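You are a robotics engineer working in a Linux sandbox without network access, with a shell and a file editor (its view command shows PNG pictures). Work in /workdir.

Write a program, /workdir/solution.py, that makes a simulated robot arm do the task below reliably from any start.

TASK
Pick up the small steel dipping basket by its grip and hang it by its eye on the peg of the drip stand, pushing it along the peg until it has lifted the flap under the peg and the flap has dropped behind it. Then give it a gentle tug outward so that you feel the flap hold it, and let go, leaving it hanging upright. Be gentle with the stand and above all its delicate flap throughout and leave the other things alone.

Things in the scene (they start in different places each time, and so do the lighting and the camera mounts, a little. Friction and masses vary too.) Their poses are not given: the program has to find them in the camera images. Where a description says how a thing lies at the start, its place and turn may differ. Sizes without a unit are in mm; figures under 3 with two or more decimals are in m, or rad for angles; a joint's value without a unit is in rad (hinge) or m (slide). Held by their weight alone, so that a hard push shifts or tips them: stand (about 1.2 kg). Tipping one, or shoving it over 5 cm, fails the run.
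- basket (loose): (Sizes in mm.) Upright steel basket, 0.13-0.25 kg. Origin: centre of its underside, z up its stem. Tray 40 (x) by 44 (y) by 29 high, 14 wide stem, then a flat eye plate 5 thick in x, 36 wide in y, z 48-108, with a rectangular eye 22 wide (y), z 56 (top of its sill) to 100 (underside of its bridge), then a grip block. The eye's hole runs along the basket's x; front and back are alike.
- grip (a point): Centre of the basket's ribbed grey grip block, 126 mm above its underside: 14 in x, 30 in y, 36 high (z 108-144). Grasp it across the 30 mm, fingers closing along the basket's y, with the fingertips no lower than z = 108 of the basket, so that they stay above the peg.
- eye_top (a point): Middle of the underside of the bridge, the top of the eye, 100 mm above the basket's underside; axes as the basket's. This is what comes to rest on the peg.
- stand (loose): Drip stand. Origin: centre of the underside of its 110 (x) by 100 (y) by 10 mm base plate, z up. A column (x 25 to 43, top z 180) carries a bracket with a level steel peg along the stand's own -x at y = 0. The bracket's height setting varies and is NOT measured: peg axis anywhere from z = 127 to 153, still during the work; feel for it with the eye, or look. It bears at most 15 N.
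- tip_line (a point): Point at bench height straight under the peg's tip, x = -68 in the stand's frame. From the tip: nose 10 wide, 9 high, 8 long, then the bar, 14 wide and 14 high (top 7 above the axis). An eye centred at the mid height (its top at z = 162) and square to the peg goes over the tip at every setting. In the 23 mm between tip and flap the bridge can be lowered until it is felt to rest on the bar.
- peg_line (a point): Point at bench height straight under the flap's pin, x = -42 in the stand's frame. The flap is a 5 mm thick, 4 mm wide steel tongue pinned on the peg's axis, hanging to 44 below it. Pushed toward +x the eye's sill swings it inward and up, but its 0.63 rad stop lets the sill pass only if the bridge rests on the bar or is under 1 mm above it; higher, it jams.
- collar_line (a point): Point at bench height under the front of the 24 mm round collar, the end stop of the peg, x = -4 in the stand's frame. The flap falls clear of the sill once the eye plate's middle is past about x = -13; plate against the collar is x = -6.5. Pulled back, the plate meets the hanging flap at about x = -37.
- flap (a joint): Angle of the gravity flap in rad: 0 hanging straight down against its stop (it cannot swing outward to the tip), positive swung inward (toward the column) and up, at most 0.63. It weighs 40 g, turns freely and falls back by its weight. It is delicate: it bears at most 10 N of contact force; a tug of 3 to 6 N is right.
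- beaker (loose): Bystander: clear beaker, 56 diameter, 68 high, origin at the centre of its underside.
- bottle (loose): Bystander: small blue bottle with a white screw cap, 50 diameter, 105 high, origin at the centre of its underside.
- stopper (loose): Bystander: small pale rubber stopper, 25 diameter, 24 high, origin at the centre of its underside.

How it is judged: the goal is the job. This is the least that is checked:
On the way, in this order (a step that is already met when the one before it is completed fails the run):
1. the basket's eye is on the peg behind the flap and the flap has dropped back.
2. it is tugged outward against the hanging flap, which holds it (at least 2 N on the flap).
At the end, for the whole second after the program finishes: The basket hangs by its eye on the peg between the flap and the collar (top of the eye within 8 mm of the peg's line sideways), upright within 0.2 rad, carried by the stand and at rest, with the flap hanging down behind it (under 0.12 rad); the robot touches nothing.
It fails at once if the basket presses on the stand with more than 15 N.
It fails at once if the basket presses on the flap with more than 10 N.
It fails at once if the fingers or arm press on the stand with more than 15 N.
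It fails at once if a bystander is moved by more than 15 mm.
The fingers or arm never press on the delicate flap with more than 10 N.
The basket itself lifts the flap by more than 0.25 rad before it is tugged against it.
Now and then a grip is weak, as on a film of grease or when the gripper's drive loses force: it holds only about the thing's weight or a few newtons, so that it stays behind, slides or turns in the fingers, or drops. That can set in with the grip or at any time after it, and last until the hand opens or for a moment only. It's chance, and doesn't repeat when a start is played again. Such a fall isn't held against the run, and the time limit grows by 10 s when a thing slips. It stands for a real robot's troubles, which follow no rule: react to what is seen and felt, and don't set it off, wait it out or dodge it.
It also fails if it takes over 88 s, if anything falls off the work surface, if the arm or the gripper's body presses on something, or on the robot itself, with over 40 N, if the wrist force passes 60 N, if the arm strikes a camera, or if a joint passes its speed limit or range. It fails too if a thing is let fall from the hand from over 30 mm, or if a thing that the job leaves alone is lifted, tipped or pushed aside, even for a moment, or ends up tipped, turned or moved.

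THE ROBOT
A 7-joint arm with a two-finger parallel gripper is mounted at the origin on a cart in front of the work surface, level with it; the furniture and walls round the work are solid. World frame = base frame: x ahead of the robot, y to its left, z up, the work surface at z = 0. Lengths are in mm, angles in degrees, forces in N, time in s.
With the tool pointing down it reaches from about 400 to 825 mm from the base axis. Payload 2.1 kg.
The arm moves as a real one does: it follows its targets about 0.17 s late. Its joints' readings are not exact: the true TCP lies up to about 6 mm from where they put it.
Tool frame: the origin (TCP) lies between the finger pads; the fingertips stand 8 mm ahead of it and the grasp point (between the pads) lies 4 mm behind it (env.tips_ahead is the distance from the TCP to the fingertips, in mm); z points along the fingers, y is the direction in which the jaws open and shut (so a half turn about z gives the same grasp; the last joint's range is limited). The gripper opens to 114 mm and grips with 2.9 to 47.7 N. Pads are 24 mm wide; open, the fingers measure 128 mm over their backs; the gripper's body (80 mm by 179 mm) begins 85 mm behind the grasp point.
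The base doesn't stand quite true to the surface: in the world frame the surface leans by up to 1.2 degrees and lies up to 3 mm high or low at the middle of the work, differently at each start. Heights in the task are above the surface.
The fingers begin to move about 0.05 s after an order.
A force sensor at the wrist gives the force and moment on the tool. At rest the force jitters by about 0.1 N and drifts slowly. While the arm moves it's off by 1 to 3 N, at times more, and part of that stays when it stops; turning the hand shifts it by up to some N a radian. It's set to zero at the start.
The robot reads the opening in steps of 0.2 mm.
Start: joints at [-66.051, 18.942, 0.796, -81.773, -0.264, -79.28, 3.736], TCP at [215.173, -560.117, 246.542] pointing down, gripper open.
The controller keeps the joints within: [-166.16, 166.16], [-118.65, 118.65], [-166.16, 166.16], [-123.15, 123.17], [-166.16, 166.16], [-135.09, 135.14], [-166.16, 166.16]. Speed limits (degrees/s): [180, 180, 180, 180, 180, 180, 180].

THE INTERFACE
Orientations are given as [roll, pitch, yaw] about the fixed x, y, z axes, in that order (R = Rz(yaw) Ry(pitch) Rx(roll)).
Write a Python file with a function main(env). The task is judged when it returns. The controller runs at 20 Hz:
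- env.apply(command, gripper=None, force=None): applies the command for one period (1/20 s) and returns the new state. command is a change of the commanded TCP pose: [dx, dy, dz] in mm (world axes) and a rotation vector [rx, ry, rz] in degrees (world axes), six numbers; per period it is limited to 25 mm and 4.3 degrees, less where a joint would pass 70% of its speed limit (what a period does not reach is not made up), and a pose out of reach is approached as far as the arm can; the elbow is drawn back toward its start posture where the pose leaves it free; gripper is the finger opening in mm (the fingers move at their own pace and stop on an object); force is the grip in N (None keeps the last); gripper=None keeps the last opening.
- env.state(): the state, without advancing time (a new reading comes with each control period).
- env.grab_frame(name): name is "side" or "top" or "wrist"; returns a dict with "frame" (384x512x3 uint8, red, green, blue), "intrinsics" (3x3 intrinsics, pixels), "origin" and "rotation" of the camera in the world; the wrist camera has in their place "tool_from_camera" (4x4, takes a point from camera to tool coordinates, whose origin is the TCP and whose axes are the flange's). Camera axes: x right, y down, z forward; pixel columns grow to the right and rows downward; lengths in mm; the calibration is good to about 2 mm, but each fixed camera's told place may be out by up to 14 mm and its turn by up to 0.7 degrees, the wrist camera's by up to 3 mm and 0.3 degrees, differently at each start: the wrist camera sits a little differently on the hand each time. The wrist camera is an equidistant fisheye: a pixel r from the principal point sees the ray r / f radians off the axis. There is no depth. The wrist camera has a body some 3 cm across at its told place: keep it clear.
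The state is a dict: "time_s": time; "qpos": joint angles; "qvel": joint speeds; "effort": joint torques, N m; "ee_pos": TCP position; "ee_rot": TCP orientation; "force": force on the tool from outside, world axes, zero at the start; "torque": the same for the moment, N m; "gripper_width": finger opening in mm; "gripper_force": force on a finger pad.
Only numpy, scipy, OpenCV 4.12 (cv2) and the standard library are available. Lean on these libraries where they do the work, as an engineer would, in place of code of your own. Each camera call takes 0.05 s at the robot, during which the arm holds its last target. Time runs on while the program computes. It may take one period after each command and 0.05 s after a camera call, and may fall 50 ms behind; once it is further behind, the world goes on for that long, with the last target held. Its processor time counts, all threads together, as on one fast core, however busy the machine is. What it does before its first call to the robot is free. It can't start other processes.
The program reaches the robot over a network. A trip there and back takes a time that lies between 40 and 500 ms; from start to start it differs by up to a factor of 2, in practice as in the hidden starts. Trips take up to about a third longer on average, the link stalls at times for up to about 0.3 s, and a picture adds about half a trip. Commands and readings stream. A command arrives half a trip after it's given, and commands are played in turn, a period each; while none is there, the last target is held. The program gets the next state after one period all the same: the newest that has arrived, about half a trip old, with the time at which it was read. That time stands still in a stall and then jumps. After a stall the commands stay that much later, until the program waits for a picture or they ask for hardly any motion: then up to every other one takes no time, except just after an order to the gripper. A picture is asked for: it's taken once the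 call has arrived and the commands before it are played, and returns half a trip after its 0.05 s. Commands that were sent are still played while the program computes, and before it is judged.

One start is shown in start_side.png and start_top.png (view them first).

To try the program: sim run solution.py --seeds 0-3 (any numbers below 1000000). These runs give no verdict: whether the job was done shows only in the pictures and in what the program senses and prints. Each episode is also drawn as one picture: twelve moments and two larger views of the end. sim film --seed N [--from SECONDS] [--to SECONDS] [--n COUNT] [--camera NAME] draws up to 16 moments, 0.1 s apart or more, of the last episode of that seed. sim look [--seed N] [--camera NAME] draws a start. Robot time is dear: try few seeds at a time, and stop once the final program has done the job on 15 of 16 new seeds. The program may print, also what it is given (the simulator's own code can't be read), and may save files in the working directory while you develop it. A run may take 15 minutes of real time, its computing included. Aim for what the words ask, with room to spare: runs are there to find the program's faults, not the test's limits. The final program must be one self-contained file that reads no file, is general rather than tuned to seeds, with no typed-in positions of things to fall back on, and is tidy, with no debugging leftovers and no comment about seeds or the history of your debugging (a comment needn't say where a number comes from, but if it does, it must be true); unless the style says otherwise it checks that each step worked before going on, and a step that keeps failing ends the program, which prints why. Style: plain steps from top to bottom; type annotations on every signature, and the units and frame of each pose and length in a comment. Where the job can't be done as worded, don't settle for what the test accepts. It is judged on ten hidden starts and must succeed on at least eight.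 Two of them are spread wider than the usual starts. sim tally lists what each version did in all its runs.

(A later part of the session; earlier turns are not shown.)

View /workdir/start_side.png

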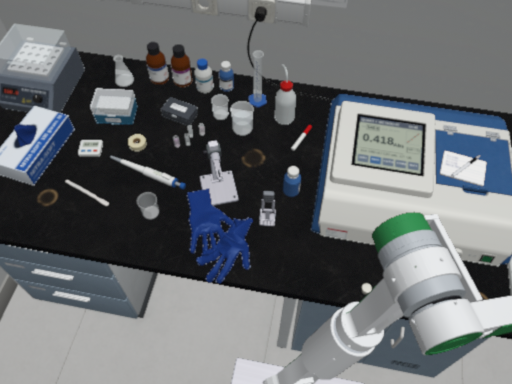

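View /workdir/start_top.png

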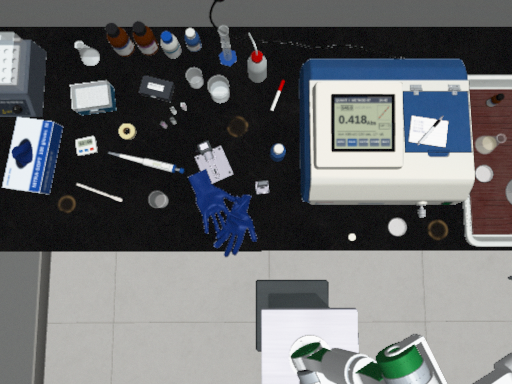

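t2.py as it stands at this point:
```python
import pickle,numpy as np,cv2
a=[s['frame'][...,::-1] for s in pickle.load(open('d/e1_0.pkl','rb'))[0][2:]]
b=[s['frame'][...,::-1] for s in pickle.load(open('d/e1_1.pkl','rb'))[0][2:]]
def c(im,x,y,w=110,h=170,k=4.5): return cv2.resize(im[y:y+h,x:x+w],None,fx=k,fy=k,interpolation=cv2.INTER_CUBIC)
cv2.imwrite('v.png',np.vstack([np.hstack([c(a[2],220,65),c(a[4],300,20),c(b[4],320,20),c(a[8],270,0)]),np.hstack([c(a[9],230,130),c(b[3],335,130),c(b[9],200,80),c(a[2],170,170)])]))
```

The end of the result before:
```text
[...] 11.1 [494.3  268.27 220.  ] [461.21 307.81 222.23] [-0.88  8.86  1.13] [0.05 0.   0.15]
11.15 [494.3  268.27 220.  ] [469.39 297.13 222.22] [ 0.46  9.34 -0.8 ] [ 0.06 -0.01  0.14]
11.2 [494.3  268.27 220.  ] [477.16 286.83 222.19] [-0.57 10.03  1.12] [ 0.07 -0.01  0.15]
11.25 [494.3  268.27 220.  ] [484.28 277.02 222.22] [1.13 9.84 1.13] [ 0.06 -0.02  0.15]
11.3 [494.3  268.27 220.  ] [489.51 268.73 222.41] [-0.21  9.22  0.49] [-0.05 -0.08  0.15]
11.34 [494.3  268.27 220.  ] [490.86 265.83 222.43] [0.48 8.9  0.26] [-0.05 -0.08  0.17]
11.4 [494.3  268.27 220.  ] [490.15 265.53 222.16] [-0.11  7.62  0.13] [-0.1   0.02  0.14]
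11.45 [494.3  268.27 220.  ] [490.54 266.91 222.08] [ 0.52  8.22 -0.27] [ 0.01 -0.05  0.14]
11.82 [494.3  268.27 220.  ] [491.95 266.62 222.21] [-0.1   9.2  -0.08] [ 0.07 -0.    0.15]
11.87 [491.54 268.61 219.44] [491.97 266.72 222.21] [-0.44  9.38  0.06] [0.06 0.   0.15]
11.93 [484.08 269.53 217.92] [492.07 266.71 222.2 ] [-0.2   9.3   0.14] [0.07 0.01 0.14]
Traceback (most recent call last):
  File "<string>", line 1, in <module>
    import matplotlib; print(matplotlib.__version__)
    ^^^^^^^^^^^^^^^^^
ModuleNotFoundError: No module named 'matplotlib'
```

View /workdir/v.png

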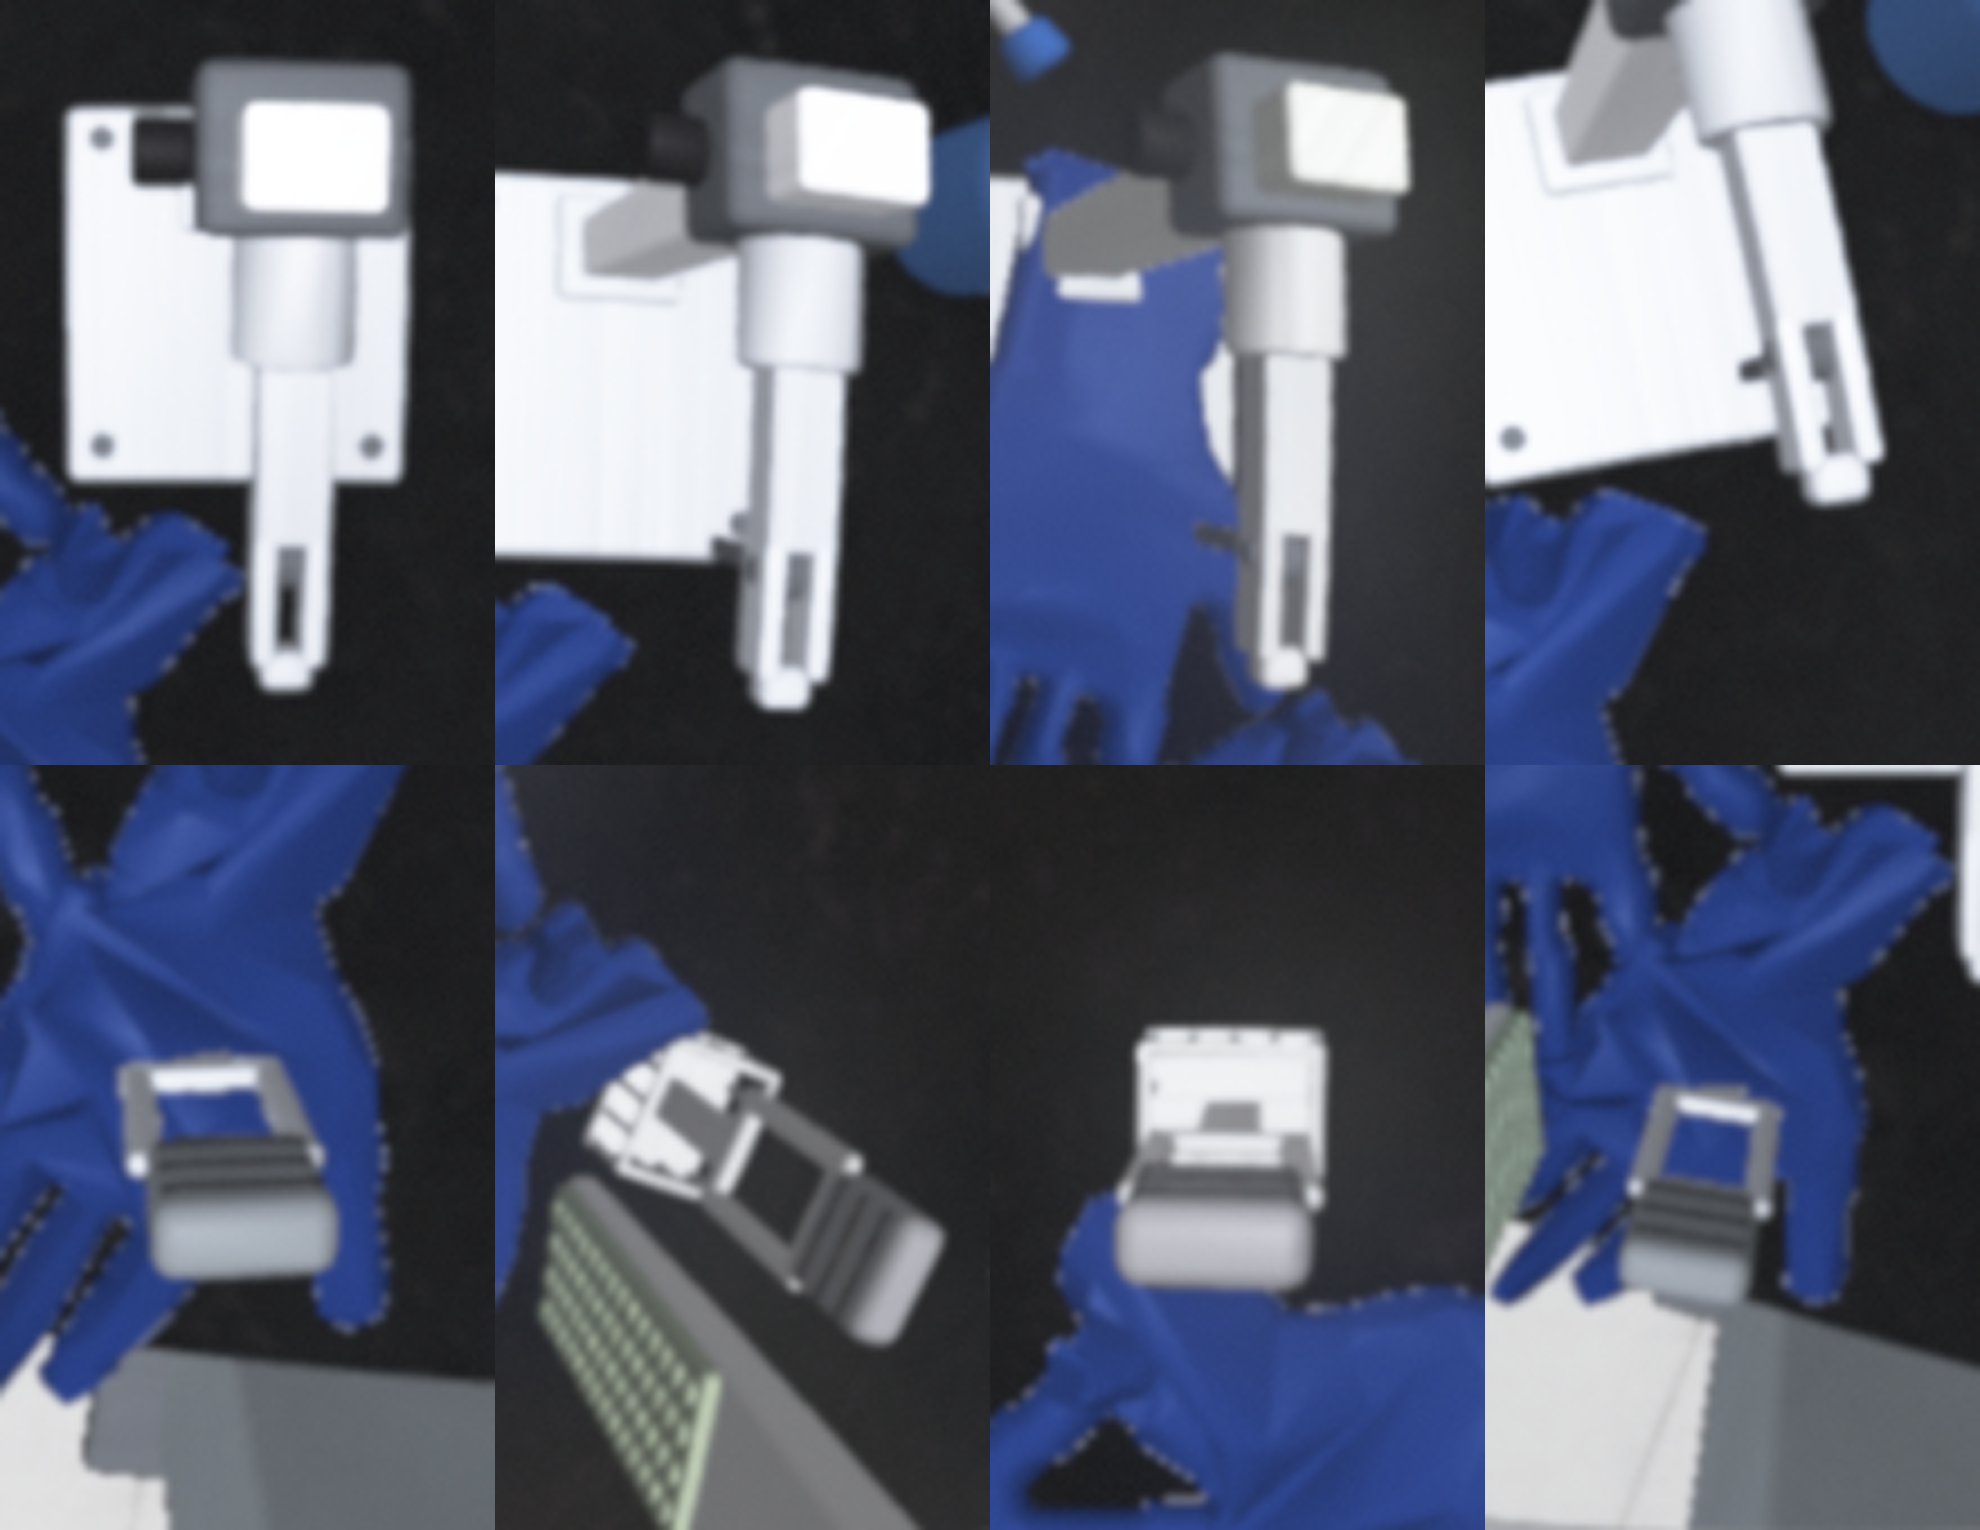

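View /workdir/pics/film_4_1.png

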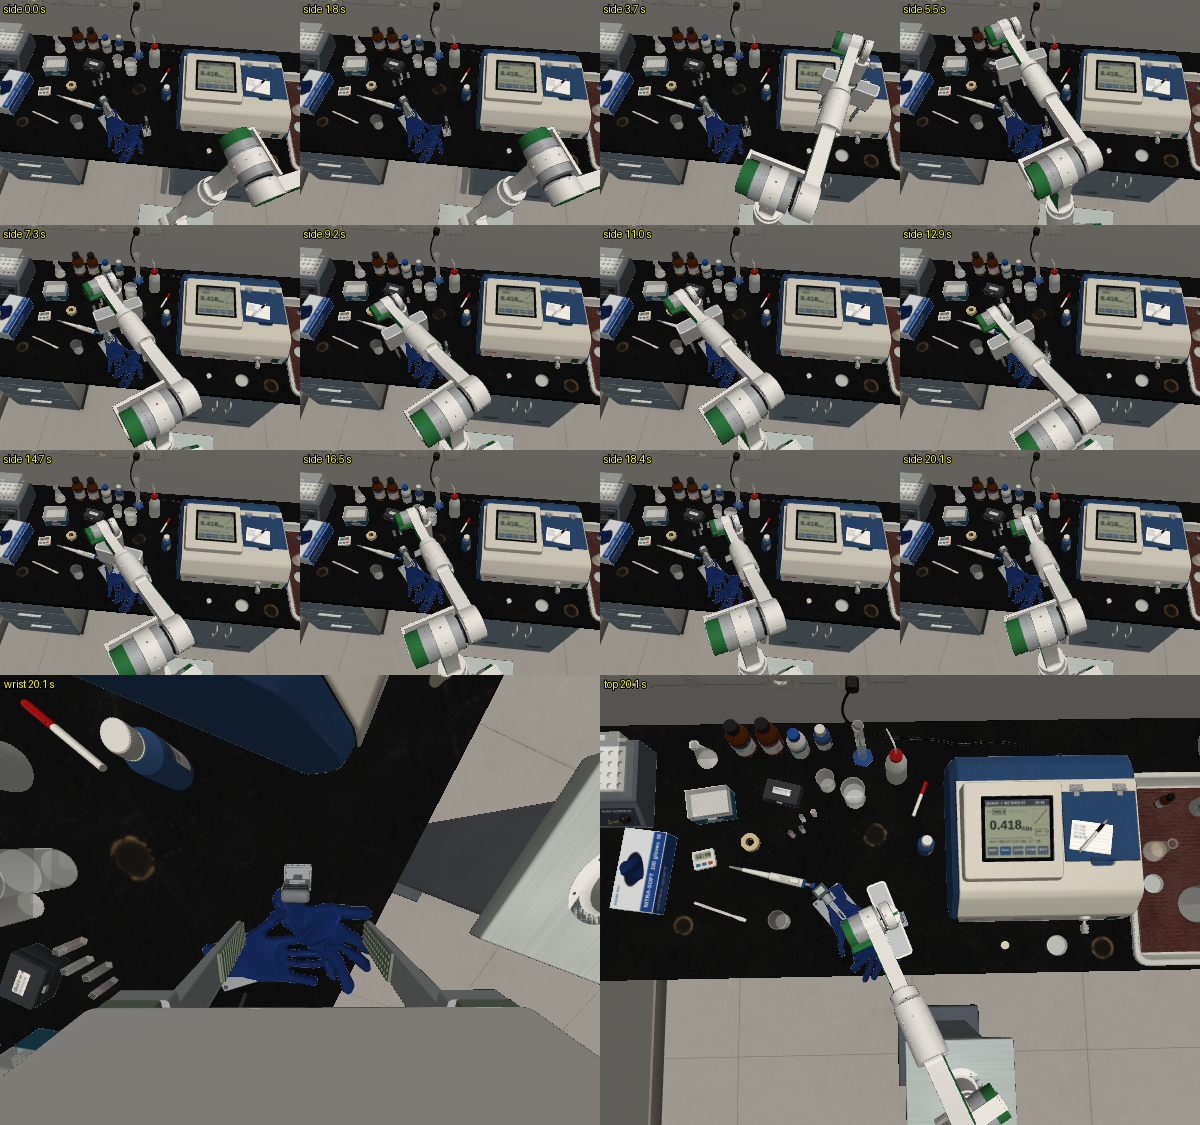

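```bash
cd /workdir; for s in $(seq 10 39); do sim look --seed $s --camera top; done | awk '{print $2}' > l.txt; python3 -c "
import cv2,numpy as np
ims=[cv2.resize(cv2.imread(f.strip())[90:270,110:390],None,fx=1.4,fy=1.4,interpolation=cv2.INTER_CUBIC) for f in open('l.txt')]
cv2.imwrite('v.png',np.vstack([np.hstack(ims[i:i+5]) for i in range(0,30,5)]))
"
```

View /workdir/v.png

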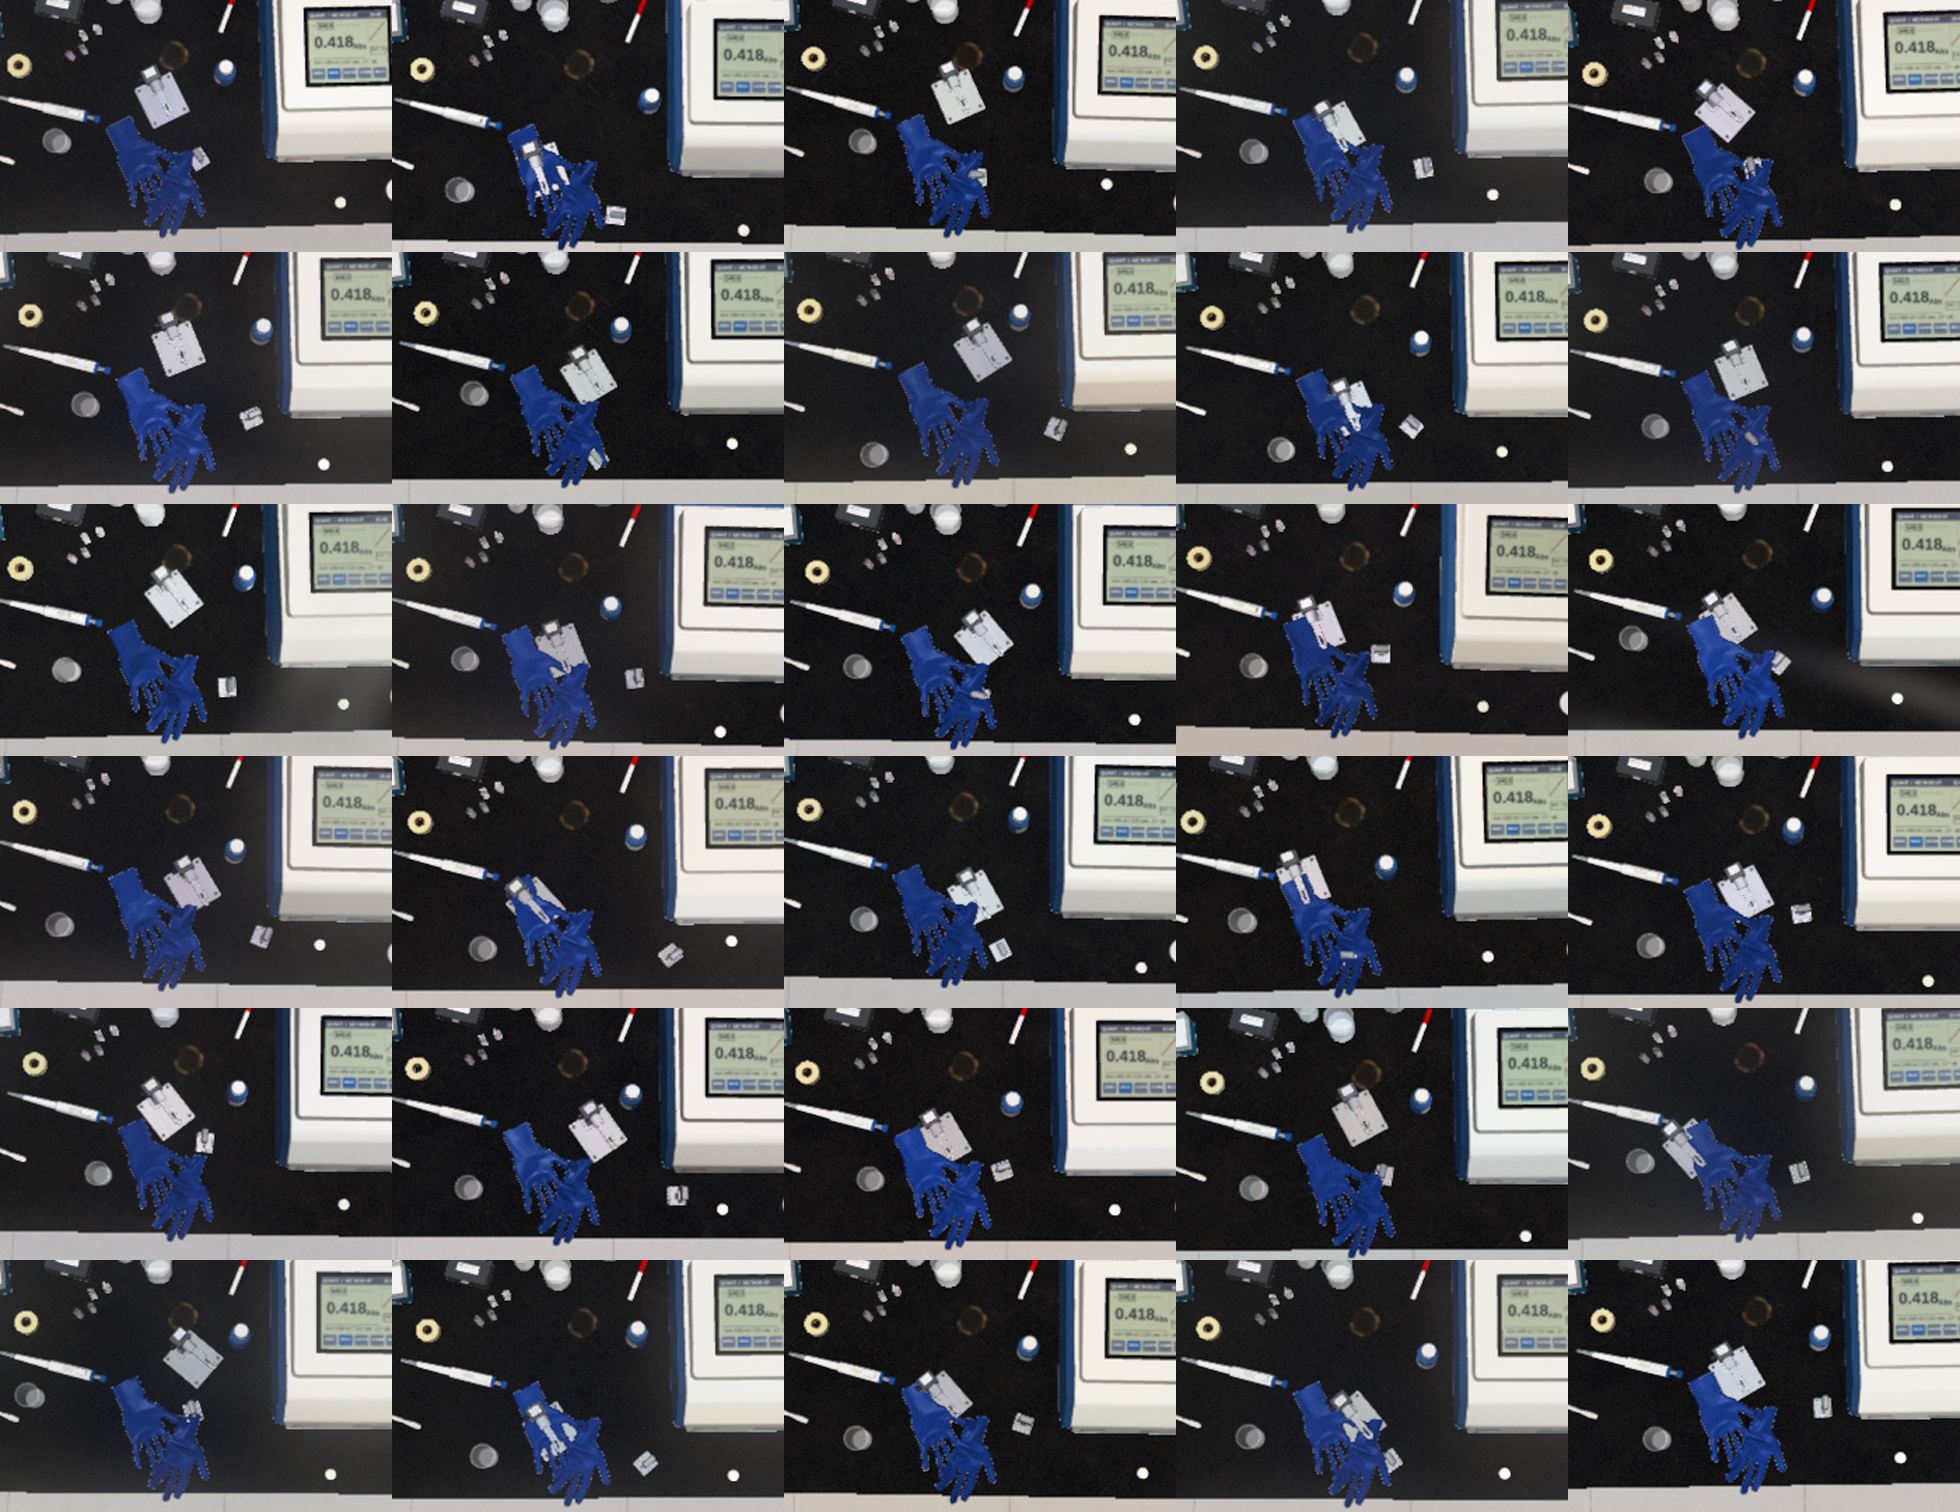

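```bash
cd /workdir; cat > t3.py <<'E'
import pickle,numpy as np,cv2
from scipy.spatial.transform import Rotation as Ro
def T(p,R): M=np.eye(4);M[:3,:3]=R;M[:3,3]=p;return M
def proj(s,P):
    st=s['state'];W=T(st['ee_pos'],Ro.from_euler('xyz',st['ee_rot'],degrees=True).as_matrix())@s['tool_from_camera']
    c=(P-W[:3,3])@W[:3,:3]; r=np.hypot(c[...,0],c[...,1]); k=np.arctan2(r,c[...,2])/r; K=s['intrinsics']
    return np.stack([K[0,0]*k*c[...,0]+K[0,2],K[1,1]*k*c[...,1]+K[1,2]],-1).astype('f4')
def ortho(s,c,yaw,z,k=5):
    X,Y=np.meshgrid(np.arange(70,-90,-1/k),np.arange(35,-35,-1/k),indexing='ij')
    P=np.stack([X,Y,0*X+z],-1)@Ro.from_euler('z',yaw,degrees=True).as_matrix().T+[*c,0]
    im=cv2.remap(s['frame'][...,::-1].copy(),proj(s,P),None,cv2.INTER_CUBIC)
    for x in range(-80,70,10): cv2.line(im,(0,(70-x)*k),(350,(70-x)*k),(0,160,0),1); cv2.putText(im,str(x),(0,(70-x)*k),0,.4,(0,0,255))
    for y in range(-30,35,10): cv2.line(im,((35-y)*k,0),((35-y)*k,800),(0,160,0),1)
    return im
if __name__=='__main__':
    b=pickle.load(open('d/e1_1.pkl','rb'))[0][2:]
    cv2.imwrite('v.png',np.vstack([np.hstack([ortho(b[i],(535,367),37,z) for i in (0,2,3,4,5)]) for z in (180,150)]))
E
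python3 t3.py
```

View /workdir/v.png

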